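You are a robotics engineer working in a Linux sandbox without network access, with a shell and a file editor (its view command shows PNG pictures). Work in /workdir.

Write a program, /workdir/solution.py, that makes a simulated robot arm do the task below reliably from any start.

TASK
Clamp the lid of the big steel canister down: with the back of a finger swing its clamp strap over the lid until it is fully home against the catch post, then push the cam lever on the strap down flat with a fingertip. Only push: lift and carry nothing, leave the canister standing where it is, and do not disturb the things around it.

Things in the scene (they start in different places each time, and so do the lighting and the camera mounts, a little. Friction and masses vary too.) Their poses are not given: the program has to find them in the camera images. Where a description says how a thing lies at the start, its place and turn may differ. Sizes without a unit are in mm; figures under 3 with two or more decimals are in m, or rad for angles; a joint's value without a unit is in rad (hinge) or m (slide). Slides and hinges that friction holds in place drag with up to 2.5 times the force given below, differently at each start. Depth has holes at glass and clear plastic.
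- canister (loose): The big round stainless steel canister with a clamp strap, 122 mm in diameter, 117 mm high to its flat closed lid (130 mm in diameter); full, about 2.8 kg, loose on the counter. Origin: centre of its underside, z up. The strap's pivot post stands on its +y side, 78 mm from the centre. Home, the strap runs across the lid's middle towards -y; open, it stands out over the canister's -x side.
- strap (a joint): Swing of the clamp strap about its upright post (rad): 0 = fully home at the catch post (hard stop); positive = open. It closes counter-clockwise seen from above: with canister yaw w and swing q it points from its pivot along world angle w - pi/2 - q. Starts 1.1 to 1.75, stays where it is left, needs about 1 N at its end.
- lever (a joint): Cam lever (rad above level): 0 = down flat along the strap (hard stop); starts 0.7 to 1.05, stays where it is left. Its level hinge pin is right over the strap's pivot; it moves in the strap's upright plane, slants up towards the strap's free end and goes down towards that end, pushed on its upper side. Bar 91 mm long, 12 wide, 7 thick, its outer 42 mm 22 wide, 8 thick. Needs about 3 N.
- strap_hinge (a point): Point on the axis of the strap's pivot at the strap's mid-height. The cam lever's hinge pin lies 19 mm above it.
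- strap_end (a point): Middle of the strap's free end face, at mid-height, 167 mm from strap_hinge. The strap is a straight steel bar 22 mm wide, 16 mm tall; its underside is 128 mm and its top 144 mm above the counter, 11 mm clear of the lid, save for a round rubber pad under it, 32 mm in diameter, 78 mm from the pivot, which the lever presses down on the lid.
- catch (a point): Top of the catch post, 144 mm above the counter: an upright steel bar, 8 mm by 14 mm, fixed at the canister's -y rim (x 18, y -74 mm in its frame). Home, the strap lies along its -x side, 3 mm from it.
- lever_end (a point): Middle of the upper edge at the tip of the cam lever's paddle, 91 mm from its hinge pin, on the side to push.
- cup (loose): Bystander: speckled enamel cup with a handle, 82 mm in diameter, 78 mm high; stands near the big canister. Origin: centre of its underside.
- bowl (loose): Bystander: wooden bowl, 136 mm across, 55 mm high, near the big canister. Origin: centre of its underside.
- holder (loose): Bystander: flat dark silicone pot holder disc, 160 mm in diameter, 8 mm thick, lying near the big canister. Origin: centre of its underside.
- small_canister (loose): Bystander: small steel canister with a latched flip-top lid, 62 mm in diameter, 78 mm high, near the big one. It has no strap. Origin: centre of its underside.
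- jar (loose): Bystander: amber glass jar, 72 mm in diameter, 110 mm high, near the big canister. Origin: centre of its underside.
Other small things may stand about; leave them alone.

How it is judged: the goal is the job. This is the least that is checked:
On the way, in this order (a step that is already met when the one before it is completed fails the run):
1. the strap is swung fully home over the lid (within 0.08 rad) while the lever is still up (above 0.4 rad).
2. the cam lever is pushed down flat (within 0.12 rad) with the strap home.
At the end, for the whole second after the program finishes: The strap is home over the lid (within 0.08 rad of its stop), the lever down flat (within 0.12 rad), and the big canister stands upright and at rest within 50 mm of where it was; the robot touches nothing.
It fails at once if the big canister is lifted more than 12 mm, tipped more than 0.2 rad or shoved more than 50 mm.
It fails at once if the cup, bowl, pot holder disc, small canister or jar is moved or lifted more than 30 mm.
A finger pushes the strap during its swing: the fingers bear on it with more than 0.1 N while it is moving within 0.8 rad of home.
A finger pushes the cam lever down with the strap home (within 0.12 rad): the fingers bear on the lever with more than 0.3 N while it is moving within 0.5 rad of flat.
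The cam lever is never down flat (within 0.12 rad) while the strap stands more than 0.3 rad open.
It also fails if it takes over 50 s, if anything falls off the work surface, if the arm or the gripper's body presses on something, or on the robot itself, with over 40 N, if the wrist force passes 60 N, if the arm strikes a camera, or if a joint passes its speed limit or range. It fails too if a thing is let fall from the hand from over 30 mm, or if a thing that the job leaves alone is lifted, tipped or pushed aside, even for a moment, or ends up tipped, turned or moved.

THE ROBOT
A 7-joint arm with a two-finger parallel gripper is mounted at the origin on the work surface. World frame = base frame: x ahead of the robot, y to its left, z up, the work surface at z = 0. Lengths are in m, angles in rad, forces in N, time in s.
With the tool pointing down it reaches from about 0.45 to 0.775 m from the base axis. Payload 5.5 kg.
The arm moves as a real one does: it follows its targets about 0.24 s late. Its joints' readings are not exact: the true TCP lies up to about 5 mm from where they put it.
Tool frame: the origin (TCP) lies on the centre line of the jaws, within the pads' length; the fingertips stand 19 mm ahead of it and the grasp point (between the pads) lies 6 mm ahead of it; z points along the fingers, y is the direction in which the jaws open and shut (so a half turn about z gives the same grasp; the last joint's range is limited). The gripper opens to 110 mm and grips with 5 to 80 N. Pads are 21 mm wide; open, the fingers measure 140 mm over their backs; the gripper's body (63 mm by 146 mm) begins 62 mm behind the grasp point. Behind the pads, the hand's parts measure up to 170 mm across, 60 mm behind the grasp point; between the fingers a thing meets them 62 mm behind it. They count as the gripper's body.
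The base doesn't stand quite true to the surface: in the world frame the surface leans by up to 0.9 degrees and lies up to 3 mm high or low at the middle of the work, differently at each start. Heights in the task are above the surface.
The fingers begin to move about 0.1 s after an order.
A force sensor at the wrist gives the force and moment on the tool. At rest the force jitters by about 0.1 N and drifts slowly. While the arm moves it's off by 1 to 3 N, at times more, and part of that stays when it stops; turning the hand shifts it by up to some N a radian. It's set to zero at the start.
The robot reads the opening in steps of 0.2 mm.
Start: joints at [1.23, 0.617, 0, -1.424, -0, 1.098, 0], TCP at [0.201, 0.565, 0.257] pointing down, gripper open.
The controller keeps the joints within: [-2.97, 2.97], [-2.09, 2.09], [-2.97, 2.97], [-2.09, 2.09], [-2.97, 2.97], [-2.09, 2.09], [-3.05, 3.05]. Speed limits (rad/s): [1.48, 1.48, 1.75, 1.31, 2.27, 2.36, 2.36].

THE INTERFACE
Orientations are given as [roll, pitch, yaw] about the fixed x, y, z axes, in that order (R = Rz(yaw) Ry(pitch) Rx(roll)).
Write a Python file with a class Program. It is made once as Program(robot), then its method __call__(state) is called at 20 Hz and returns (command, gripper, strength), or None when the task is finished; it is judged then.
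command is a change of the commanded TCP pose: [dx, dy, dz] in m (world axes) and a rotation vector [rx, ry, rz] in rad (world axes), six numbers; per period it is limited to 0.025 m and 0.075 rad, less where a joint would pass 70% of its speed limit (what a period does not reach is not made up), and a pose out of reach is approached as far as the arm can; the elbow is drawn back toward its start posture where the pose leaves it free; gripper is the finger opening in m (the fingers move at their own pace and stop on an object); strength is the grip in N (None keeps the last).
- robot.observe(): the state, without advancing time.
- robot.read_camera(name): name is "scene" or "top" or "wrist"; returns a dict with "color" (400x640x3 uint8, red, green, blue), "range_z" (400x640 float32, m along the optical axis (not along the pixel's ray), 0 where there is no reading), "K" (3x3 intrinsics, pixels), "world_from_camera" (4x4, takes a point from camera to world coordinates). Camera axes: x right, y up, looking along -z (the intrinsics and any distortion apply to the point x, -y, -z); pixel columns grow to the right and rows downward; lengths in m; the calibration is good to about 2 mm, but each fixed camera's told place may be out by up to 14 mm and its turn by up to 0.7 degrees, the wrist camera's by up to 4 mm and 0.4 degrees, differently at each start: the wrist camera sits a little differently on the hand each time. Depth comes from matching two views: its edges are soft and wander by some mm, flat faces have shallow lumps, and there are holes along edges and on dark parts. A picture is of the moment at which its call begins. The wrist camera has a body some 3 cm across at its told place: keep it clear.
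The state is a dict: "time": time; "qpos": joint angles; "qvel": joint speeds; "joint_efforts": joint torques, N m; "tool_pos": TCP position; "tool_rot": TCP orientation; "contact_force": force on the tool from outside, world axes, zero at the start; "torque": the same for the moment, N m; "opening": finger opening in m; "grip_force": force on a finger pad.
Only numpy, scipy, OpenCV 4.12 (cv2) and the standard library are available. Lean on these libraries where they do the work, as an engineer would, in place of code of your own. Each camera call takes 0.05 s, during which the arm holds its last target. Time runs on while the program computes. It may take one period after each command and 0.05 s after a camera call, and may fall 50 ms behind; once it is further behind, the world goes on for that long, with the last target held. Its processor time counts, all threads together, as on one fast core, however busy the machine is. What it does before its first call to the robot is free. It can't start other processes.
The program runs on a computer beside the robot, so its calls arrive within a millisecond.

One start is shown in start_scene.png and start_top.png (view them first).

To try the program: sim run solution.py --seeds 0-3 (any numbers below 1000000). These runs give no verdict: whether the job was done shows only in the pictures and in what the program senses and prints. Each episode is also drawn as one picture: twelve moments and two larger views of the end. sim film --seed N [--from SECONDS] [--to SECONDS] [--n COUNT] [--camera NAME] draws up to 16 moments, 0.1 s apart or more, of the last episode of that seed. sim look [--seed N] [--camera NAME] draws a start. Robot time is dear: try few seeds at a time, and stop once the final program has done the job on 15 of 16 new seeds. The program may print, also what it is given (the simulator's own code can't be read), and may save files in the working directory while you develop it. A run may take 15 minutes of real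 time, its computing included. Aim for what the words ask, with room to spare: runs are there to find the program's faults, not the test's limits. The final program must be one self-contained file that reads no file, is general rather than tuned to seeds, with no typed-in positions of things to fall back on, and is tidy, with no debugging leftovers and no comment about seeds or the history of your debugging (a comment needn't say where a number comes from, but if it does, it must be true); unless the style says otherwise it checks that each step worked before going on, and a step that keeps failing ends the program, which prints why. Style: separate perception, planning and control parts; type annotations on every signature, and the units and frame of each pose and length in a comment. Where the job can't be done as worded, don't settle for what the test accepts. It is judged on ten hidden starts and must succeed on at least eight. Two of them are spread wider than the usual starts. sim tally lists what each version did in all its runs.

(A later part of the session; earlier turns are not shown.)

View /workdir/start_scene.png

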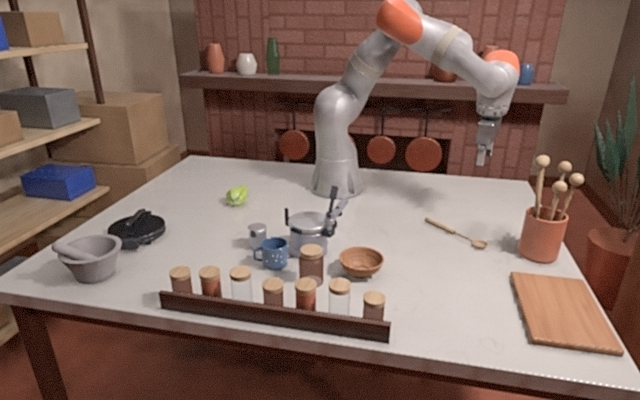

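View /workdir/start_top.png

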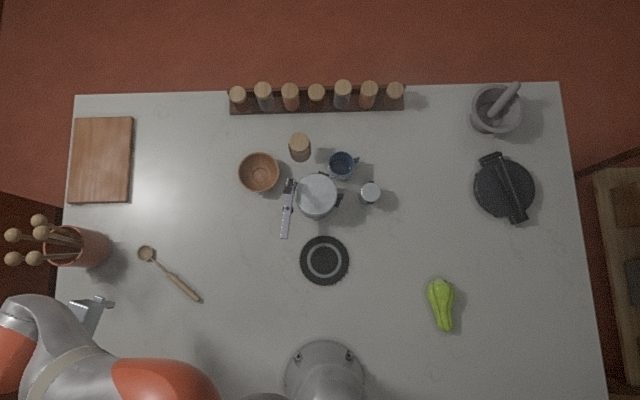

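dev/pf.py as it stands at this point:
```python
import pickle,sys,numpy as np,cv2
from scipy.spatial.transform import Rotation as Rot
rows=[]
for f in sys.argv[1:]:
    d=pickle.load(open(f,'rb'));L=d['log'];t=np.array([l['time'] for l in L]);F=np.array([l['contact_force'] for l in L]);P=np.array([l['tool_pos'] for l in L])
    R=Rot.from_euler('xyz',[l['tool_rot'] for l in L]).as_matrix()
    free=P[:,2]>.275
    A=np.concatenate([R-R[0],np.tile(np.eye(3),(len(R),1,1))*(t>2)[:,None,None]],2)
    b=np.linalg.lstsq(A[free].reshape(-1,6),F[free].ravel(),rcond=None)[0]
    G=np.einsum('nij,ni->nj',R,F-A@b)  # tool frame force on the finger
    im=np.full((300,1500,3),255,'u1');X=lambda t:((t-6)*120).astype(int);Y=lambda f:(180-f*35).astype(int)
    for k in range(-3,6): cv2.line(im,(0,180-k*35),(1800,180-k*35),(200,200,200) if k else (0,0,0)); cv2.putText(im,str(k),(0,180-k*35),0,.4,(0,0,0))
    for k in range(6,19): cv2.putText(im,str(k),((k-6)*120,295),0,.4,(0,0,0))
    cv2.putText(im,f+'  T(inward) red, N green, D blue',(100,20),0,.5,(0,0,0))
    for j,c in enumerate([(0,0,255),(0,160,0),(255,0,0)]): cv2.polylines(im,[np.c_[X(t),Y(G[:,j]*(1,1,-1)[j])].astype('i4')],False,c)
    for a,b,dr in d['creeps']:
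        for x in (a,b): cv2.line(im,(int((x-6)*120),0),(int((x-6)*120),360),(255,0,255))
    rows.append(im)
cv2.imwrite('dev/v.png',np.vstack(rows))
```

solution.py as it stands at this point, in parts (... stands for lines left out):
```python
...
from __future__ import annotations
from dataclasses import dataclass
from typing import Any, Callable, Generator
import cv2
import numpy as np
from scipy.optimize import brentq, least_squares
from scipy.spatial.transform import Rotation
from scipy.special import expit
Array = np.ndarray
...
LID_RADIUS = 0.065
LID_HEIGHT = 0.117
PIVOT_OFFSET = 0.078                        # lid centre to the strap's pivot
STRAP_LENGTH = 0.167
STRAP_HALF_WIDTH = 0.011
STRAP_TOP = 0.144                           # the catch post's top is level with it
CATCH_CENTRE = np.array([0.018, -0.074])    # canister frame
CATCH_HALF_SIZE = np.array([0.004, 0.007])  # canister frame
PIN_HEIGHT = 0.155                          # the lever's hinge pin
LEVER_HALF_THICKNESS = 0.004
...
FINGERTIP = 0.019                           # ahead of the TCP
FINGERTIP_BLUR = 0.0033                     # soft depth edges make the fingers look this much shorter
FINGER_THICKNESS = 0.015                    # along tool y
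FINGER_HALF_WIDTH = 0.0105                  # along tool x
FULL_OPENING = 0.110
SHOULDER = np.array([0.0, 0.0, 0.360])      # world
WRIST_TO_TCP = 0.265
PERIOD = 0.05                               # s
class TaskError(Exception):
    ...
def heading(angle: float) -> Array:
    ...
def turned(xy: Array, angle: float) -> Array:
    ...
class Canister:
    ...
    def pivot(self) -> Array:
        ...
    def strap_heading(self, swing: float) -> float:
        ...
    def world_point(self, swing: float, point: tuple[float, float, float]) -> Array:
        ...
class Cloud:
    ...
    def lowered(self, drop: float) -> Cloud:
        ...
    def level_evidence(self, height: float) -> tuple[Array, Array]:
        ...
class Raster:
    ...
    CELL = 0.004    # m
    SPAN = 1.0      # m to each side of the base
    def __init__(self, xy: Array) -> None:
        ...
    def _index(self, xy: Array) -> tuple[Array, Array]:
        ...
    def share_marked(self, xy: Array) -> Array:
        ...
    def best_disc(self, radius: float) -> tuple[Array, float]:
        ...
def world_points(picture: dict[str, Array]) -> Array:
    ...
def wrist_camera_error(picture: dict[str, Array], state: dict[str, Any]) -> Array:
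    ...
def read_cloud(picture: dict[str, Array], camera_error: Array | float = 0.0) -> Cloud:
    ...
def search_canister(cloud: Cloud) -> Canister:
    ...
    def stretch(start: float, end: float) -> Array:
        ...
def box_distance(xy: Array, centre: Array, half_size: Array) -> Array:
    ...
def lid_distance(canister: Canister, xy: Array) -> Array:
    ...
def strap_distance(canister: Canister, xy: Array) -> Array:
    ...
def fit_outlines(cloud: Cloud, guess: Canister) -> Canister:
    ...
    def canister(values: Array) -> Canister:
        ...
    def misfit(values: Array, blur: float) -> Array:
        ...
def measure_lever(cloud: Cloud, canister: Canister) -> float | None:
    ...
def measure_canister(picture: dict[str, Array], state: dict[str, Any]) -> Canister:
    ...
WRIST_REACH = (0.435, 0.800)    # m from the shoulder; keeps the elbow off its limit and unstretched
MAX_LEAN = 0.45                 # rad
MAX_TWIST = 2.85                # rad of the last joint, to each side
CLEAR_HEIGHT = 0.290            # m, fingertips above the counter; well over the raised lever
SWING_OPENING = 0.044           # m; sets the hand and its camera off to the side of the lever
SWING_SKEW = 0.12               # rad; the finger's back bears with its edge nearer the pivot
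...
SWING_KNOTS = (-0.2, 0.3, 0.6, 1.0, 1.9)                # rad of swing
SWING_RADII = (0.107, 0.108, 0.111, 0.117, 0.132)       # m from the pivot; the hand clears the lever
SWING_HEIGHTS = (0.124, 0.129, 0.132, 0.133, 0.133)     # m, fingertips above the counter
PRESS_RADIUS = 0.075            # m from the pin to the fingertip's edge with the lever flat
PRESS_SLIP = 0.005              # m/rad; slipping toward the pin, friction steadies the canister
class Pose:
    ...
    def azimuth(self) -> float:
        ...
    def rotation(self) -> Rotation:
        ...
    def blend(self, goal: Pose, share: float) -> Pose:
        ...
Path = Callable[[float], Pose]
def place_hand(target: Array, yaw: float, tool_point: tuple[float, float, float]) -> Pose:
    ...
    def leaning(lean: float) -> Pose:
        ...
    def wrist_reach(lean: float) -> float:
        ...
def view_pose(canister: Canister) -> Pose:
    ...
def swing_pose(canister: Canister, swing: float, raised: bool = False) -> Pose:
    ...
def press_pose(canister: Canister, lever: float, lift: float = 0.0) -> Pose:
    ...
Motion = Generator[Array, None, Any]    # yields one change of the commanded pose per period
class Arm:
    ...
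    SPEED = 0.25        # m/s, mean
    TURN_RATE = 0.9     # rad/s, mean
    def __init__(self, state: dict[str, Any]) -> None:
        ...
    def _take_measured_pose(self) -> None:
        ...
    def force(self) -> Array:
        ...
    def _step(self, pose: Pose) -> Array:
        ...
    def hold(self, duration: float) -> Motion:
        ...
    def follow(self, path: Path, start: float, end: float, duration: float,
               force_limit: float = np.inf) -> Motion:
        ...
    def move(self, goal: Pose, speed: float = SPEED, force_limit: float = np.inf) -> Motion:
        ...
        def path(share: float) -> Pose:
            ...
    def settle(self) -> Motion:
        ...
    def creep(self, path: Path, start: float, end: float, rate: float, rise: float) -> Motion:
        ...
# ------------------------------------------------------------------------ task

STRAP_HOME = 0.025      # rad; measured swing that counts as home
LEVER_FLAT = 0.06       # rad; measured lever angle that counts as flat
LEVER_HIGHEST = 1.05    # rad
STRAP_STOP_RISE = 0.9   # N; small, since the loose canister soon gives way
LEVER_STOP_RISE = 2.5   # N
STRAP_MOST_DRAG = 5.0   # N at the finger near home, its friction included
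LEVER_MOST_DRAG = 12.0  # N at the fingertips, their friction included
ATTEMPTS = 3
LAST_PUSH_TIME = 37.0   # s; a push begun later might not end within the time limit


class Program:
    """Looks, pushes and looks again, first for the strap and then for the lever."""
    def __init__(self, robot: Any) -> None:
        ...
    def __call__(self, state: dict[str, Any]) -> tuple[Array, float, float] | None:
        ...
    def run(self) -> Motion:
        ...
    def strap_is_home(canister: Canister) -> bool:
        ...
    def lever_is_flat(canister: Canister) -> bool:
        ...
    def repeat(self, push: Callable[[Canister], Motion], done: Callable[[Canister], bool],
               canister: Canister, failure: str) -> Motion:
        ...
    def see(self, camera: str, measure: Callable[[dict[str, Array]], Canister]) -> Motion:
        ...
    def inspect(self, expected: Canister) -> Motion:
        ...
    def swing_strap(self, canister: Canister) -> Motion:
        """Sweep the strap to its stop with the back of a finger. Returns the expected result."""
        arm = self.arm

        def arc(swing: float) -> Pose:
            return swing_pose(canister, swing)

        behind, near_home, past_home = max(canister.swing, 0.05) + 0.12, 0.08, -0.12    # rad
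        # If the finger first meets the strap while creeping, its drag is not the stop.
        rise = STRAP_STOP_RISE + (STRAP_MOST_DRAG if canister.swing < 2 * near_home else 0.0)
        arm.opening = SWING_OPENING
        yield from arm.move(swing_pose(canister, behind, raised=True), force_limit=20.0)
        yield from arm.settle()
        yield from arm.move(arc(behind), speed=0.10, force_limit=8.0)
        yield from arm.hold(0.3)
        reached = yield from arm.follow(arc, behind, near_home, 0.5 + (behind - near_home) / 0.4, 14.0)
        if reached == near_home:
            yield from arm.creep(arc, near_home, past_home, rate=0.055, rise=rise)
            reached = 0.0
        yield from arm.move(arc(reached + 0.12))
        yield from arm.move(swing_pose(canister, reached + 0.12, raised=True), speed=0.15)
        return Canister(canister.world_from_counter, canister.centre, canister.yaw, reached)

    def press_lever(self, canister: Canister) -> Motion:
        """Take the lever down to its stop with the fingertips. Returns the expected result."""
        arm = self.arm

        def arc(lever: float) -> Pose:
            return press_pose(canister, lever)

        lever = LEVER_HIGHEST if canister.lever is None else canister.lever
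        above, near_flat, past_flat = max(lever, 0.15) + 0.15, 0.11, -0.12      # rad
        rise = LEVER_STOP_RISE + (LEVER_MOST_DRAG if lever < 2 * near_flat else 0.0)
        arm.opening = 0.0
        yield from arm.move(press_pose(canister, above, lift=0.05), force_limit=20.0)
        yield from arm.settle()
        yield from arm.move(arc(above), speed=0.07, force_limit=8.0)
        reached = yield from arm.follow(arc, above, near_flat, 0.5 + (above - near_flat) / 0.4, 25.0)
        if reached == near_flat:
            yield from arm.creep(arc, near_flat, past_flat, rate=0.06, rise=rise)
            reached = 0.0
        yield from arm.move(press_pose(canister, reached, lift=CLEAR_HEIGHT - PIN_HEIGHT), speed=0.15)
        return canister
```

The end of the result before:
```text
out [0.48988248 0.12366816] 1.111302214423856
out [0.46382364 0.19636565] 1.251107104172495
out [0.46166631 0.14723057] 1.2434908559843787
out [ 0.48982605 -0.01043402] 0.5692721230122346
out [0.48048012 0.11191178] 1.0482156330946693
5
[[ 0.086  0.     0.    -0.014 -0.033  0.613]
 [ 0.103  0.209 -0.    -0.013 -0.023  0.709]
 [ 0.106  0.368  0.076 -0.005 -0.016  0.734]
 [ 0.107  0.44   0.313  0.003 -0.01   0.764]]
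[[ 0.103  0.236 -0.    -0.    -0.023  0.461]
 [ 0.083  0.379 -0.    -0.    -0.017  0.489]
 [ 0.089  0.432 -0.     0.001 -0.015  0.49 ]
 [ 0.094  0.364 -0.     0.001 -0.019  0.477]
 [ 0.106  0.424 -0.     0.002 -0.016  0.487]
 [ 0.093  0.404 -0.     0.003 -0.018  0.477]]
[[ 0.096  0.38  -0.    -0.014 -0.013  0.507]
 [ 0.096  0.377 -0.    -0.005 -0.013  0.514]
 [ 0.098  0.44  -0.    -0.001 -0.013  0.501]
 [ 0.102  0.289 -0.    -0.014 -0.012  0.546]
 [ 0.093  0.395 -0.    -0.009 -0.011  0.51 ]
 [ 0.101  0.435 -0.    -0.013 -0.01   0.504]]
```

```bash
cd /workdir; mv dev/r_* dev/old; (cat solution.py dev/tail.py; cat <<'E'
WRIST_REACH=(0.51,0.80)
_c2=Arm.creep; _seen=set()
def creep2(self,path,start,end,rate,rise):
    if rate not in _seen:
        _seen.add(rate); yield from self.hold(.4); return
    yield from _c2(self,path,start,end,rate,rise)
Arm.creep=creep2
E
) > dev/var1.py; (cat solution.py dev/tail.py; echo 'MAX_TWIST=2.0; WRIST_REACH=(0.435,0.66)') > dev/var2.py; sim run dev/var1.py --seeds 7; sim run dev/var2.py --seeds 1; sim film --seed 7 --from 7 --to 10.5 --n 8 --camera scene
```

```text
seed 7: ran (42.14 s, 0.49 s of it while the program computed)
  peaks (forces smoothed over 0.04 s; joint_speed as a share of its limit): {'wrist_N': 28.79, 'joint_speed': 0.51}
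  printed:
      t=0.0 top c=[480.  200.5 115.6] w=-0.342 q=1.200 a=None
      t=3.0 wrist c=[478.3 202.2 119.7] w=-0.449 q=1.080 a=0.746
      t=13.6 wrist c=[479.4 199.4 120.3] w=-0.416 q=0.104 a=0.771
      creep 18.38-22.02 at -0.120
      t=24.9 wrist c=[487.2 195.8 120.1] w=-0.288 q=-0.002 a=0.776
      t=33.2 wrist c=[488.1 196.5 120.5] w=-0.284 q=0.004 a=0.106
      creep 36.17-38.48 at -0.027
      t=40.7 wrist c=[488.1 196.2 120.7] w=-0.278 q=0.005 a=-0.005
    Clamped: strap from 1.08 to 0.005 rad, lever at -0.005 rad; the canister moved 0.012 m and turned 0.17 rad.
      tag 482_202_-34 max|q| [1.23 0.62 0.29 1.82 0.1  1.13 1.01] lean 0.19
seed 7 drawn, picture: /workdir/pics/film_21_7.png
1 run
seed 1: ran (29.66 s, 0.31 s of it while the program computed)
  peaks (forces smoothed over 0.04 s; joint_speed as a share of its limit): {'wrist_N': 12.98, 'joint_speed': 0.46}
  printed:
      t=0.0 top c=[643.9  77.1  96.3] w=0.498 q=1.360 a=None
      t=3.9 wrist c=[651.3  59.5 115.6] w=0.655 q=1.471 a=0.939
      creep 12.00-13.90 at -0.024
      t=17.6 wrist c=[652.8  57.5 116.2] w=0.690 q=0.004 a=0.979
      creep 23.59-25.89 at -0.027
      t=28.2 wrist c=[652.8  57.4 115.9] w=0.693 q=0.002 a=-0.003
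    Clamped: strap from 1.47 to 0.002 rad, lever at -0.003 rad; the canister moved 0.003 m and turned 0.04 rad.
      tag 642_78_50 max|q| [1.23 0.83 0.19 1.9  0.17 1.23 2.01] lean 0.24
seed 1 drawn, picture: /workdir/pics/film_22_1.png
1 run
picture: /workdir/pics/part_1_7.png
```

View /workdir/pics/part_1_7.png

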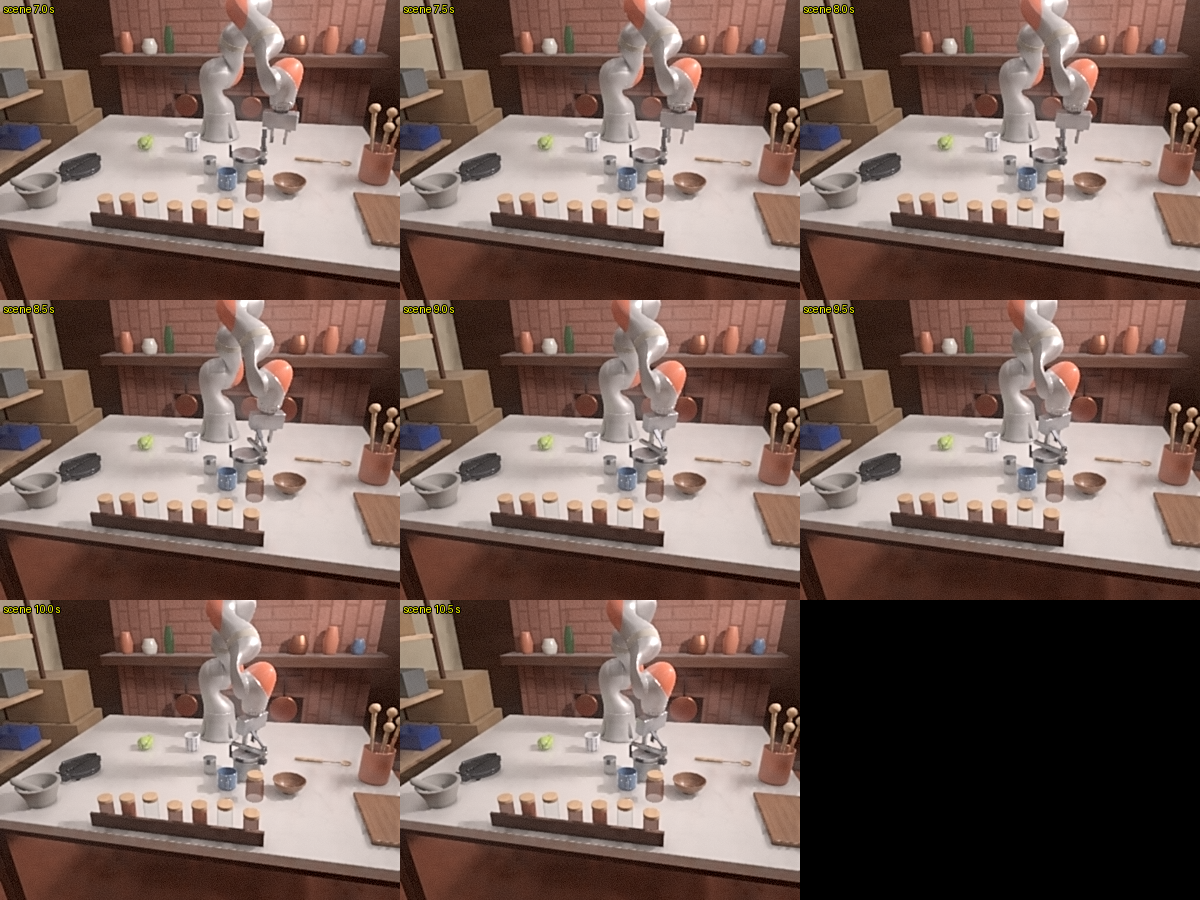

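```bash
cd /workdir; python3 - <<'E'
s=open('solution.py').read()
def rep(a,b):
    global s
    assert s.count(a)==1,a
    s=s.replace(a,b)
i=s.index("        behind, near_home, past_home"); j=s.index("        arm.opening = SWING_OPENING")
s=s[:i]+'''        # Swings (rad). The finger is on the strap before it creeps, and after a long sweep
        # it may creep further, since the canister may have given way a little.
        behind = canister.swing + 0.12
        near_home = min(0.08, canister.swing - 0.03)
        past_home = -0.12 if canister.swing > 0.3 else -0.06
'''+s[j:]
rep("rate=0.055, rise=rise","rate=0.055, rise=STRAP_STOP_RISE")
rep("STRAP_MOST_DRAG = 5.0   # N at the finger near home, its friction included\n","")
rep("        rise = LEVER_STOP_RISE +","        # If the fingertips first meet the lever while creeping, its drag is not the stop.\n        rise = LEVER_STOP_RISE +")
open('solution.py','w').write(s)
E
sed -n '275,600p' solution.py; awk 'length>110' solution.py; sim run solution.py --seeds 100-107
```

```text
    angles = np.arctan2(rise[upper], along[upper]) - np.arcsin(LEVER_HALF_THICKNESS / radius[upper])
    return float(np.median(angles))


def measure_canister(picture: dict[str, Array], state: dict[str, Any]) -> Canister:
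    """Measure the canister, strap and lever in a close picture from the wrist camera."""
    cloud = read_cloud(picture, wrist_camera_error(picture, state))
    guess = search_canister(cloud)
    heights = cloud.points[lid_distance(guess, cloud.points[:, :2]) < -0.01, 2]
    cloud = cloud.lowered(np.median(heights[np.abs(heights - LID_HEIGHT) < 0.012]) - LID_HEIGHT)
    fit = fit_outlines(cloud, guess)
    return Canister(fit.world_from_counter, fit.centre, fit.yaw, fit.swing, measure_lever(cloud, fit))


# -------------------------------------------------------------------- planning

WRIST_REACH = (0.435, 0.800)    # m from the shoulder; keeps the elbow off its limit and unstretched
MAX_LEAN = 0.45                 # rad
MAX_TWIST = 2.85                # rad of the last joint, to each side
CLEAR_HEIGHT = 0.290            # m, fingertips above the counter; well over the raised lever

SWING_OPENING = 0.044           # m; sets the hand and its camera off to the side of the lever
SWING_SKEW = 0.12               # rad; the finger's back bears with its edge nearer the pivot
# The strap's drag is about enough to turn the loose canister. So the finger slips toward the
# pivot while the strap is wide open, and downward near home: its friction then aims the push
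# closer to the canister's centre and presses the canister on the counter.
SWING_KNOTS = (-0.2, 0.3, 0.6, 1.0, 1.9)                # rad of swing
SWING_RADII = (0.107, 0.108, 0.111, 0.117, 0.132)       # m from the pivot; the hand clears the lever
SWING_HEIGHTS = (0.124, 0.129, 0.132, 0.133, 0.133)     # m, fingertips above the counter
PRESS_RADIUS = 0.075            # m from the pin to the fingertip's edge with the lever flat
PRESS_SLIP = 0.005              # m/rad; slipping toward the pin, friction steadies the canister


@dataclass(frozen=True)
class Pose:
    """A pose of the hand, which points down but for a lean in the arm's upright plane."""

    tcp: Array      # m, world
    yaw: float      # rad, world heading of tool x, not wrapped
    lean: float     # rad; positive takes the wrist away from the base

    @property
    def azimuth(self) -> float:
        """World heading (rad) from the base to the TCP."""
        return float(np.arctan2(self.tcp[1], self.tcp[0]))

    @property
    def rotation(self) -> Rotation:
        """World from tool."""
        lean = Rotation.from_rotvec([*(self.lean * heading(self.azimuth + np.pi / 2)), 0.0])
        return lean * Rotation.from_euler("xyz", [np.pi, 0.0, self.yaw])

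    def blend(self, goal: Pose, share: float) -> Pose:
        """The pose `share` (0 to 1) of the way to `goal`, going round the base."""
        start, end = (np.array([np.hypot(*pose.tcp[:2]), pose.azimuth, pose.tcp[2], pose.yaw, pose.lean])
                      for pose in (self, goal))
        radius, azimuth, z, yaw, lean = start + share * (end - start)
        return Pose(np.array([*(radius * heading(azimuth)), z]), yaw, lean)


Path = Callable[[float], Pose]


def place_hand(target: Array, yaw: float, tool_point: tuple[float, float, float]) -> Pose:
    """Put `tool_point` (m, tool frame) on `target` (m, world), with tool x as near `yaw`
    (rad, world) as the last joint allows and the least lean that the arm's reach needs."""
    untwisted = np.arctan2(target[1], target[0]) - np.pi
    twist = (yaw - untwisted + 2.6) % (2 * np.pi) - 2.6     # closing the strap adds twist
    yaw = untwisted + np.clip(twist, -MAX_TWIST, MAX_TWIST)

    def leaning(lean: float) -> Pose:
        return Pose(target - Pose(target, yaw, lean).rotation.apply(tool_point), yaw, lean)

    def wrist_reach(lean: float) -> float:
        pose = leaning(lean)
        return float(np.linalg.norm(pose.tcp - pose.rotation.apply([0.0, 0.0, WRIST_TO_TCP]) - SHOULDER))

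    upright = wrist_reach(0.0)
    wanted = float(np.clip(upright, *WRIST_REACH))
    if wanted == upright:
        return leaning(0.0)
    most = MAX_LEAN * np.sign(wanted - upright)
    if (wrist_reach(most) - wanted) * most < 0:
        raise TaskError("the canister is out of the arm's reach")
    return leaning(brentq(lambda lean: wrist_reach(lean) - wanted, 0.0, most, xtol=1e-4))


def view_pose(canister: Canister) -> Pose:
    """From here the wrist camera, on the hand's -x side, sees the lid and the whole strap."""
    openness = float(np.clip(canister.swing / 1.5, 0.0, 1.0))
    spot = np.array([0.140, 0.0, CLEAR_HEIGHT]) + openness * np.array([-0.045, 0.025, 0.020])
    return place_hand(canister.world_point(canister.swing, tuple(spot)),
                      canister.strap_heading(canister.swing), (0.0, 0.0, FINGERTIP))


def swing_pose(canister: Canister, swing: float, raised: bool = False) -> Pose:
    """The back of a finger on the trailing side of the strap at `swing` (rad) or, if
    `raised`, at the clear height over that place."""
    radius = np.interp(swing, SWING_KNOTS, SWING_RADII)
    height = CLEAR_HEIGHT if raised else np.interp(swing, SWING_KNOTS, SWING_HEIGHTS)
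    side = canister.world_point(swing, (radius, -STRAP_HALF_WIDTH, height))
    finger_back = (-FINGER_HALF_WIDTH, -SWING_OPENING / 2 - FINGER_THICKNESS, FINGERTIP)
    return place_hand(side, canister.strap_heading(swing) - SWING_SKEW, finger_back)


def press_pose(canister: Canister, lever: float, lift: float = 0.0) -> Pose:
    """The shut fingertips' front edge `lift` (m) above the paddle at `lever` (rad)."""
    along, rise = turned(np.array([PRESS_RADIUS + PRESS_SLIP * lever, LEVER_HALF_THICKNESS]), -lever)
    paddle = canister.world_point(canister.swing, (along, 0.0, PIN_HEIGHT + rise + lift))
    return place_hand(paddle, canister.strap_heading(canister.swing), (FINGER_HALF_WIDTH, 0.0, FINGERTIP))


# --------------------------------------------------------------------- control

Motion = Generator[Array, None, Any]    # yields one change of the commanded pose per period


class Arm:
    """Follows paths, and watches the wrist force on the way."""

    SPEED = 0.25        # m/s, mean
    TURN_RATE = 0.9     # rad/s, mean

    def __init__(self, state: dict[str, Any]) -> None:
        self.state = state
        self.opening = FULL_OPENING     # m, commanded
        self.pose = Pose(np.array(state["tool_pos"]), float(state["tool_rot"][2]), 0.0)
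        self._take_measured_pose()

    def _take_measured_pose(self) -> None:
        """At rest and touching nothing, the commanded pose is the measured one."""
        self._tcp = np.array(self.state["tool_pos"])                        # m, world
        self._rotation = Rotation.from_euler("xyz", self.state["tool_rot"])  # world from tool

    @property
    def force(self) -> Array:
        """Force on the tool (N, world), with the sensor's offset."""
        return np.array(self.state["contact_force"])

    def _step(self, pose: Pose) -> Array:
        """The command (m and rad, world) that makes `pose` the target."""
        rotation = pose.rotation
        command = np.concatenate([pose.tcp - self._tcp, (rotation * self._rotation.inv()).as_rotvec()])
        self.pose, self._tcp, self._rotation = pose, pose.tcp, rotation
        return command

    def hold(self, duration: float) -> Motion:
        """Keep the target for `duration` (s)."""
        for _ in range(round(duration / PERIOD)):
            yield np.zeros(6)

    def follow(self, path: Path, start: float, end: float, duration: float,
               force_limit: float = np.inf) -> Motion:
        """Ease along `path` from `start` to `end` in `duration` (s). Returns where on the
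        path it stopped: early, if the force changes by more than `force_limit` (N)."""
        bias = self.force
        for time in np.linspace(0.0, 1.0, max(round(duration / PERIOD), 2) + 1)[1:]:
            place = start + (end - start) * time * time * (3.0 - 2.0 * time)
            yield self._step(path(place))
            if np.linalg.norm(self.force - bias) > force_limit:
                return place
        return end

    def move(self, goal: Pose, speed: float = SPEED, force_limit: float = np.inf) -> Motion:
        """Go to `goal` at a mean `speed` (m/s); if something is in the way, go back and fail."""
        start = self.pose
        duration = max(np.linalg.norm(goal.tcp - start.tcp) / speed,
                       abs(goal.yaw - start.yaw) / self.TURN_RATE,
                       3 * abs(goal.lean - start.lean) / self.TURN_RATE, 0.4)

        def path(share: float) -> Pose:
            return start.blend(goal, share)

        reached = yield from self.follow(path, 0.0, 1.0, duration, force_limit)
        if reached < 1.0:
            yield from self.follow(path, reached, 0.0, duration * reached)
            raise TaskError("the hand met something on its way")

    def settle(self) -> Motion:
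        """Come to rest in free space, and make up what the joints' speed limits left out."""
        for _ in range(3):
            yield from self.hold(0.4)
            for _ in range(20):
                if np.abs(self.state["qvel"]).max() < 0.006:
                    break
                yield np.zeros(6)
            self._take_measured_pose()
            if (np.linalg.norm(self.pose.tcp - self._tcp) < 0.002
                    and (self.pose.rotation * self._rotation.inv()).magnitude() < 0.01):
                return
            yield self._step(self.pose)
        raise TaskError("the arm does not reach its target")

    def creep(self, path: Path, start: float, end: float, rate: float, rise: float) -> Motion:
        """Push along `path` from `start` to `end` at `rate` (per s), but no further than a
        stop: two force readings in a row that are `rise` (N) away from the running drag."""
        forces: list[Array] = []
        for place in np.linspace(start, end, round(abs(end - start) / rate / PERIOD) + 1)[1:]:
            yield self._step(path(place))
            forces.append(self.force)
            if len(forces) > 10:
                drag = np.median(forces[-18:-4], axis=0)
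                if np.linalg.norm(forces[-2:] - drag, axis=1).min() > rise:
                    return


# ------------------------------------------------------------------------ task

STRAP_HOME = 0.025      # rad; measured swing that counts as home
LEVER_FLAT = 0.06       # rad; measured lever angle that counts as flat
LEVER_HIGHEST = 1.05    # rad
STRAP_STOP_RISE = 0.9   # N; small, since the loose canister soon gives way
LEVER_STOP_RISE = 2.5   # N
LEVER_MOST_DRAG = 12.0  # N at the fingertips, their friction included
ATTEMPTS = 3
LAST_PUSH_TIME = 37.0   # s; a push begun later might not end within the time limit


class Program:
    """Looks, pushes and looks again, first for the strap and then for the lever."""

    def __init__(self, robot: Any) -> None:
        self.robot = robot
        self.arm = Arm(robot.observe())
        self.script = self.run()

    def __call__(self, state: dict[str, Any]) -> tuple[Array, float, float] | None:
        self.arm.state = state
        command = next(self.script, None)
        return None if command is None else (command, self.arm.opening, 40.0)

    def run(self) -> Motion:
        """The whole job; says how it ended."""
        try:
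            canister = yield from self.see("top", lambda picture: search_canister(read_cloud(picture)))
            found = yield from self.inspect(canister)
            canister = yield from self.repeat(self.swing_strap, self.strap_is_home, found,
                                              "the strap does not go home")
            canister = yield from self.repeat(self.press_lever, self.lever_is_flat, canister,
                                              "the lever is not seen to go flat")
            canister = yield from self.repeat(self.swing_strap, self.strap_is_home, canister,
                                              "the strap does not stay home")
            if not self.lever_is_flat(canister):
                raise TaskError("the lever does not stay flat")
            shift = np.linalg.norm(canister.centre - found.centre)
            turn = np.angle(np.exp(1j * (canister.yaw - found.yaw)))
            print(f"Clamped: strap from {found.swing:.2f} to {canister.swing:.3f} rad, lever at "
                  f"{canister.lever:.3f} rad; the canister moved {shift:.3f} m and turned {turn:.2f} rad.")
        except TaskError as error:
            print(f"Stopped: {error}.")
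            yield from self.arm.hold(0.5)

    @staticmethod
    def strap_is_home(canister: Canister) -> bool:
        """Whether the strap was seen at its stop."""
        return canister.swing < STRAP_HOME

    @staticmethod
    def lever_is_flat(canister: Canister) -> bool:
        """Whether the lever was seen down flat."""
        return canister.lever is not None and canister.lever < LEVER_FLAT

    def repeat(self, push: Callable[[Canister], Motion], done: Callable[[Canister], bool],
               canister: Canister, failure: str) -> Motion:
        """Push and look again until `done`. Returns the canister as last seen."""
        attempts = 0
        while not done(canister):
            if attempts == ATTEMPTS or self.arm.state["time"] > LAST_PUSH_TIME:
                raise TaskError(f"{failure} (pushes made: {attempts})")
            attempts += 1
            expected = yield from push(canister)
            canister = yield from self.inspect(expected)
        return canister

    def see(self, camera: str, measure: Callable[[dict[str, Array]], Canister]) -> Motion:
        """Returns the canister as `measure` finds it in a picture; tries a few pictures."""
        for attempt in range(1, ATTEMPTS + 1):
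            try:
                return measure(self.robot.read_camera(camera))
            except TaskError as error:
                if attempt == ATTEMPTS:
                    raise TaskError(f"{camera} camera: {error}") from error
            yield from self.arm.hold(0.1)

    def inspect(self, expected: Canister) -> Motion:
        """Go above the canister. Returns it as the wrist camera measures it."""
        yield from self.arm.move(view_pose(expected), force_limit=20.0)
        yield from self.arm.settle()
        return (yield from self.see("wrist", lambda picture: measure_canister(picture, self.arm.state)))

    def swing_strap(self, canister: Canister) -> Motion:
        """Sweep the strap to its stop with the back of a finger. Returns the expected result."""
        arm = self.arm

        def arc(swing: float) -> Pose:
            return swing_pose(canister, swing)

        # Swings (rad). The finger is on the strap before it creeps, and after a long sweep
        # it may creep further, since the canister may have given way a little.
        behind = canister.swing + 0.12
        near_home = min(0.08, canister.swing - 0.03)
        past_home = -0.12 if canister.swing > 0.3 else -0.06
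        arm.opening = SWING_OPENING
        yield from arm.move(swing_pose(canister, behind, raised=True), force_limit=20.0)
        yield from arm.settle()
        yield from arm.move(arc(behind), speed=0.10, force_limit=8.0)
        yield from arm.hold(0.3)
        reached = yield from arm.follow(arc, behind, near_home, 0.5 + (behind - near_home) / 0.4, 14.0)
        if reached == near_home:
            yield from arm.creep(arc, near_home, past_home, rate=0.055, rise=STRAP_STOP_RISE)
            reached = 0.0
        yield from arm.move(arc(reached + 0.12))
        yield from arm.move(swing_pose(canister, reached + 0.12, raised=True), speed=0.15)
        return Canister(canister.world_from_counter, canister.centre, canister.yaw, reached)

    def press_lever(self, canister: Canister) -> Motion:
        """Take the lever down to its stop with the fingertips. Returns the expected result."""
        arm = self.arm

        def arc(lever: float) -> Pose:
            return press_pose(canister, lever)

        lever = LEVER_HIGHEST if canister.lever is None else canister.lever
        above, near_flat, past_flat = max(lever, 0.15) + 0.15, 0.11, -0.12      # rad
        # If the fingertips first meet the lever while creeping, its drag is not the stop.
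        rise = LEVER_STOP_RISE + (LEVER_MOST_DRAG if lever < 2 * near_flat else 0.0)
seed 100: ran (27.92 s, 0.33 s of it while the program computed)
  peaks (forces smoothed over 0.04 s; joint_speed as a share of its limit): {'wrist_N': 14.53, 'joint_speed': 0.48}
  printed:
    Clamped: strap from 1.23 to 0.006 rad, lever at -0.008 rad; the canister moved 0.003 m and turned 0.06 rad.
seed 101: ran (29.08 s, 0.33 s of it while the program computed)
  peaks (forces smoothed over 0.04 s; joint_speed as a share of its limit): {'wrist_N': 13.93, 'joint_speed': 0.52}
  printed:
    Clamped: strap from 1.69 to 0.015 rad, lever at -0.001 rad; the canister moved 0.003 m and turned 0.04 rad.
seed 102: stopped at 50.00 s: out of time (50.0 s, 0.38 s of it while the program computed)
  peaks (forces smoothed over 0.04 s; joint_speed as a share of its limit): {'wrist_N': 7.81, 'joint_speed': 0.58}
seed 103: ran (30.28 s, 0.18 s of it while the program computed)
  peaks (forces smoothed over 0.04 s; joint_speed as a share of its limit): {'wrist_N': 12.53, 'joint_speed': 0.58}
  printed:
    Clamped: strap from 1.20 to 0.004 rad, lever at -0.008 rad; the canister moved 0.004 m and turned 0.07 rad.
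seed 104: ran (27.88 s, 0.23 s of it while the program computed)
  peaks (forces smoothed over 0.04 s; joint_speed as a share of its limit): {'wrist_N': 16.38, 'joint_speed': 0.41}
  printed:
    Clamped: strap from 1.30 to 0.004 rad, lever at -0.006 rad; the canister moved 0.002 m and turned 0.04 rad.
seed 105: ran (27.38 s, 0.33 s of it while the program computed)
  peaks (forces smoothed over 0.04 s; joint_speed as a share of its limit): {'wrist_N': 16.32, 'joint_speed': 0.48}
  printed:
    Clamped: strap from 1.47 to 0.008 rad, lever at -0.000 rad; the canister moved 0.003 m and turned 0.04 rad.
seed 106: ran (28.22 s, 0.38 s of it while the program computed)
  peaks (forces smoothed over 0.04 s; joint_speed as a share of its limit): {'wrist_N': 16.21, 'joint_speed': 0.52}
  printed:
    Clamped: strap from 1.21 to 0.004 rad, lever at -0.005 rad; the canister moved 0.003 m and turned 0.04 rad.
seed 107: ran (27.52 s, 0.12 s of it while the program computed)
  peaks (forces smoothed over 0.04 s; joint_speed as a share of its limit): {'wrist_N': 15.9, 'joint_speed': 0.46}
  printed:
    Clamped: strap from 1.16 to 0.006 rad, lever at -0.003 rad; the canister moved 0.005 m and turned 0.05 rad.
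seed 100 drawn, picture: /workdir/pics/film_30_100.png
seed 101 drawn, picture: /workdir/pics/film_30_101.png
seed 102 drawn, picture: /workdir/pics/film_30_102.png
seed 103 drawn, picture: /workdir/pics/film_30_103.png
seed 104 drawn, picture: /workdir/pics/film_30_104.png
seed 105 drawn, picture: /workdir/pics/film_30_105.png
seed 106 drawn, picture: /workdir/pics/film_30_106.png
seed 107 drawn, picture: /workdir/pics/film_30_107.png
8 run
```

View /workdir/pics/film_30_102.png

```bash
cd /workdir; mv dev/r_* dev/old; (cat solution.py dev/tail.py; echo 'LAST_PUSH_TIME=31.') > dev/logged.py; sim run dev/logged.py --seeds 102;  python3 dev/pf.py $(ls -tr dev/r_*.pkl)
```

View /workdir/dev/v.png

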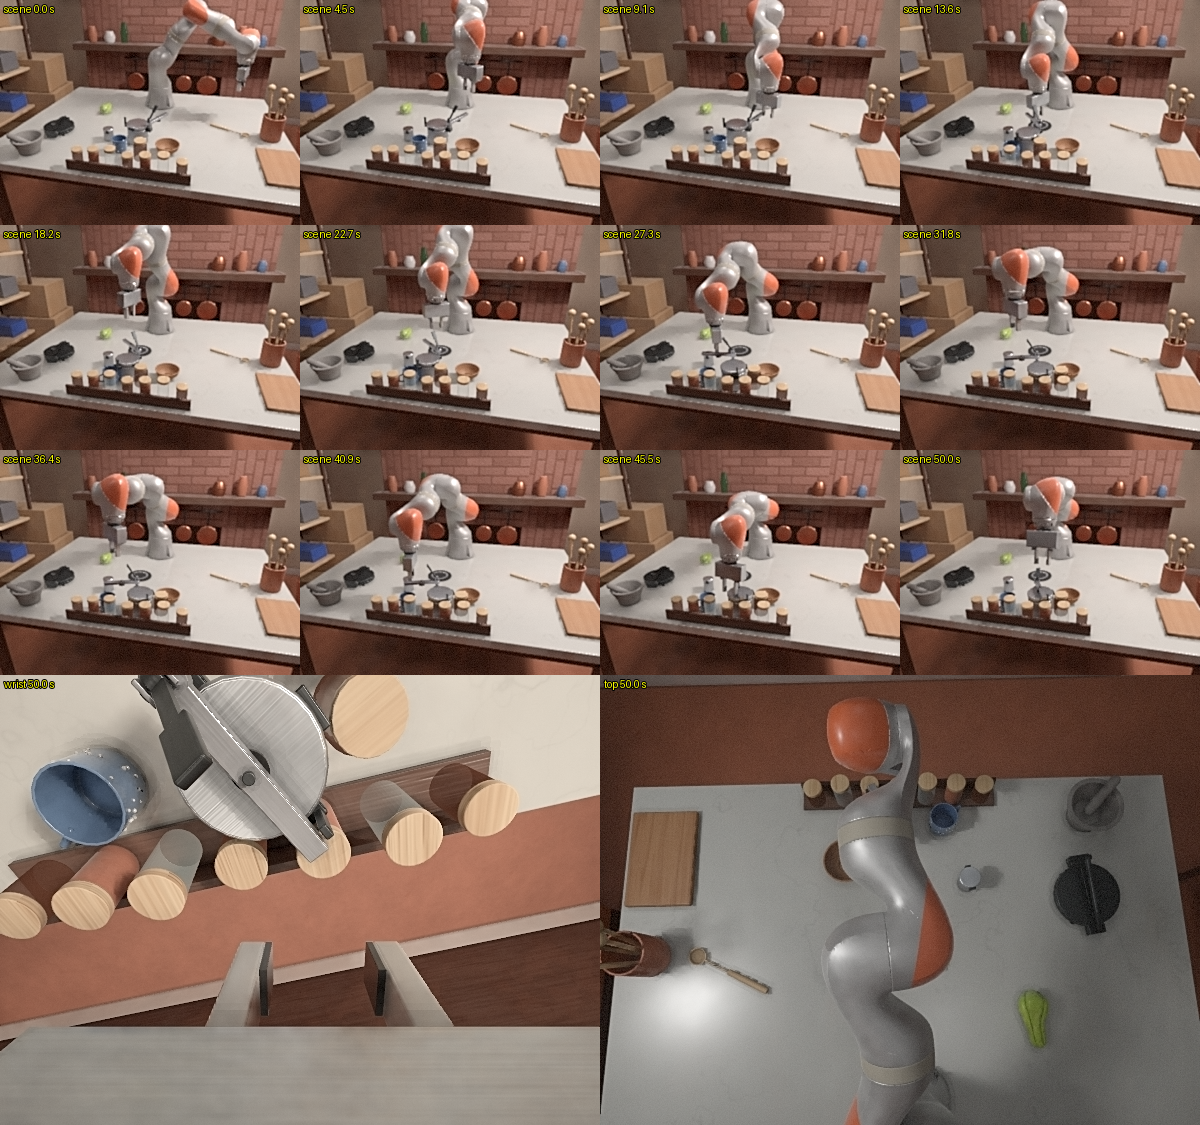

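```text
seed 102: ran (37.76 s, 0.31 s of it while the program computed)
  peaks (forces smoothed over 0.04 s; joint_speed as a share of its limit): {'wrist_N': 7.81, 'joint_speed': 0.58}
  printed:
      t=0.0 top c=[609.3 -23.7 130.4] w=-0.342 q=1.760 a=None
      t=3.9 wrist c=[600.8 -29.6 116.4] w=-0.354 q=1.686 a=0.774
      creep 12.46-16.11 at -0.120
      t=19.4 wrist c=[726.9 -53.  116. ] w=0.926 q=1.680 a=0.882
      creep 28.35-29.65 at 0.009
      t=35.9 wrist c=[804.8  33.7 117.4] w=2.022 q=1.679 a=1.025
    Stopped: the strap does not go home (pushes made: 2).
      tag 610_-22_-34 max|q| [1.23 1.09 0.37 1.82 0.18 1.58 2.61] lean 0.04
seed 102 drawn, picture: /workdir/pics/film_31_102.png
1 run
```

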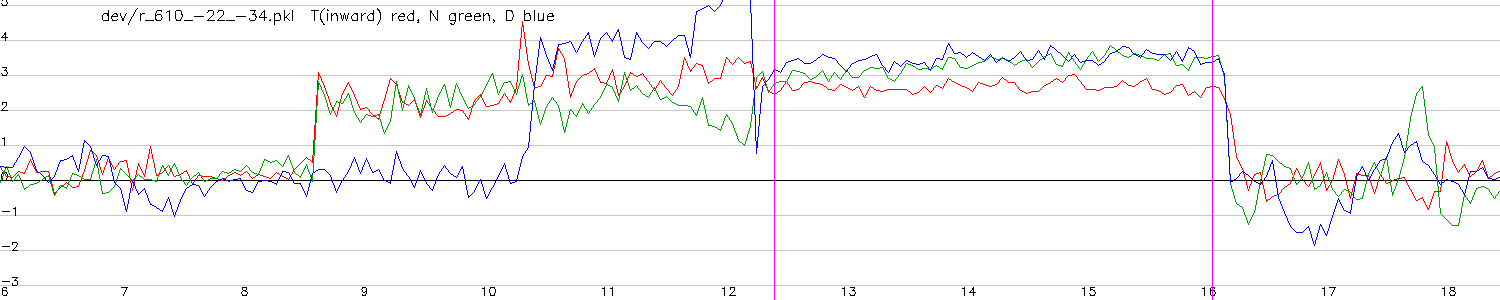

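```bash
cd /workdir; cat > dev/ls.py <<'E'
import numpy as np
from scipy.optimize import minimize, brentq
W=27.5
ang=np.linspace(0,2*np.pi,24,endpoint=False)
def mu_needed(tau,q,r,k,dn,R):
    # strap frame; contact (r,-.011,.14); force (-kN,N,-dn N)
    N=tau/(r-.011*k);F=np.array([-k*N,N]);D=dn*N
    p=np.array([r,-.011])-.078*np.array([np.cos(q),np.sin(q)])
    M=p[0]*F[1]-p[1]*F[0]; cop=(D*p+.14*F)/(W+D)
    if np.linalg.norm(cop)>.055: return np.inf,cop
    P=R*np.c_[np.cos(ang),np.sin(ang)]; Pn=.061*P/R
    res=minimize(lambda b:((np.maximum(0,b[0]+Pn@b[1:]/.061)@np.c_[np.ones(24),Pn/.061]-np.r_[1,cop/.061])**2).sum(),[1/24,0,0])
    b=res.x; n=np.maximum(0,b[0]+Pn@b[1:]/.061)*(W+D)
    a,e=np.meshgrid(np.linspace(0,2*np.pi,60),np.linspace(-1.55,1.55,61));v=np.c_[(np.cos(a)*np.cos(e)).ravel(),(np.sin(a)*np.cos(e)).ravel(),np.sin(e).ravel()/R]
    sp=np.hypot(v[:,0,None]-v[:,2,None]*P[:,1],v[:,1,None]+v[:,2,None]*P[:,0])@n
    return (v@np.r_[F,M]/sp).max(),cop
if __name__=='__main__':
  for R in (.045,.061):
    print('R',R,'cases: 102',mu_needed(.27,1.69,.127,1,0,R)[0],' s5',mu_needed(.295,1.4,.123,1,0,R)[0], 'stop5',mu_needed(3.8*.107,0,.107,.1,1,R)[0],'stop9',mu_needed(3.2*.107,0,.107,.1,1,R)[0],'stop7@155',mu_needed(2.1*.155,0,.155,0,1,R)[0],'s4@155',mu_needed(3*.155,0,.155,0,1,R)[0],'s4@107',mu_needed(5.2*.107,0,.107,0,1,R)[0])
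    for q in (1.75,1.4,1.0,.5,0):
        s=f' q={q}:'
        for dn in (0,1,2,3,4):
            b=min((mu_needed(.3,q,r,k,dn,R)[0],r,k) for r in (.107,.13,.155) for k in (0,.4,.7,1,1.3,1.6,2))
            s+=f'  D/N={dn} mu {b[0]:.3f} r{b[1]*1000:.0f} k{b[2]} |'
        print(s)
E
python3 dev/ls.py
```

```text
R 0.045 cases: 102 0.16975047071188276  s5 0.15219106621276224 stop5 0.1552555804316669 stop9 0.13317556938867484 stop7@155 0.14655224115704504 s4@155 0.2021261283618853 s4@107 0.2044151568045626
 q=1.75:  D/N=0 mu 0.168 r155 k1.6 |  D/N=1 mu 0.151 r155 k1.6 |  D/N=2 mu 0.140 r155 k1.6 |  D/N=3 mu 0.132 r155 k1.6 |  D/N=4 mu 0.127 r155 k1.6 |
 q=1.4:  D/N=0 mu 0.145 r155 k1.3 |  D/N=1 mu 0.131 r155 k1.3 |  D/N=2 mu 0.121 r155 k1.3 |  D/N=3 mu 0.114 r155 k1.3 |  D/N=4 mu 0.109 r155 k1.3 |
 q=1.0:  D/N=0 mu 0.132 r155 k1.3 |  D/N=1 mu 0.121 r155 k1.3 |  D/N=2 mu 0.112 r130 k1 |  D/N=3 mu 0.104 r107 k0.7 |  D/N=4 mu 0.096 r107 k0.7 |
 q=0.5:  D/N=0 mu 0.132 r107 k0.4 |  D/N=1 mu 0.116 r107 k0.4 |  D/N=2 mu 0.104 r107 k0.4 |  D/N=3 mu 0.095 r107 k0.4 |  D/N=4 mu 0.087 r107 k0.4 |
 q=0:  D/N=0 mu 0.135 r107 k0 |  D/N=1 mu 0.118 r107 k0 |  D/N=2 mu 0.106 r107 k0 |  D/N=3 mu 0.095 r107 k0 |  D/N=4 mu 0.087 r107 k0 |
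R 0.061 cases: 102 0.1512390586262284  s5 0.14505734206303175 stop5 0.1415618652498397 stop9 0.12165545146623935 stop7@155 0.120604201147473 s4@155 0.16550060201273153 s4@107 0.185031284035499
 q=1.75:  D/N=0 mu 0.160 r155 k1.6 |  D/N=1 mu 0.142 r155 k1.3 |  D/N=2 mu 0.131 r155 k1.3 |  D/N=3 mu 0.123 r155 k1.3 |  D/N=4 mu 0.119 r155 k1.3 |
 q=1.4:  D/N=0 mu 0.138 r155 k1.3 |  D/N=1 mu 0.124 r155 k1 |  D/N=2 mu 0.114 r155 k1 |  D/N=3 mu 0.107 r155 k1 |  D/N=4 mu 0.102 r130 k1 |
 q=1.0:  D/N=0 mu 0.125 r155 k1 |  D/N=1 mu 0.113 r155 k1 |  D/N=2 mu 0.104 r155 k1 |  D/N=3 mu 0.096 r130 k0.7 |  D/N=4 mu 0.090 r130 k0.7 |
 q=0.5:  D/N=0 mu 0.123 r130 k0.4 |  D/N=1 mu 0.109 r130 k0.4 |  D/N=2 mu 0.098 r130 k0.4 |  D/N=3 mu 0.089 r130 k0.4 |  D/N=4 mu 0.082 r130 k0.4 |
 q=0:  D/N=0 mu 0.122 r107 k0 |  D/N=1 mu 0.108 r107 k0 |  D/N=2 mu 0.096 r107 k0 |  D/N=3 mu 0.087 r107 k0 |  D/N=4 mu 0.080 r107 k0 |
```

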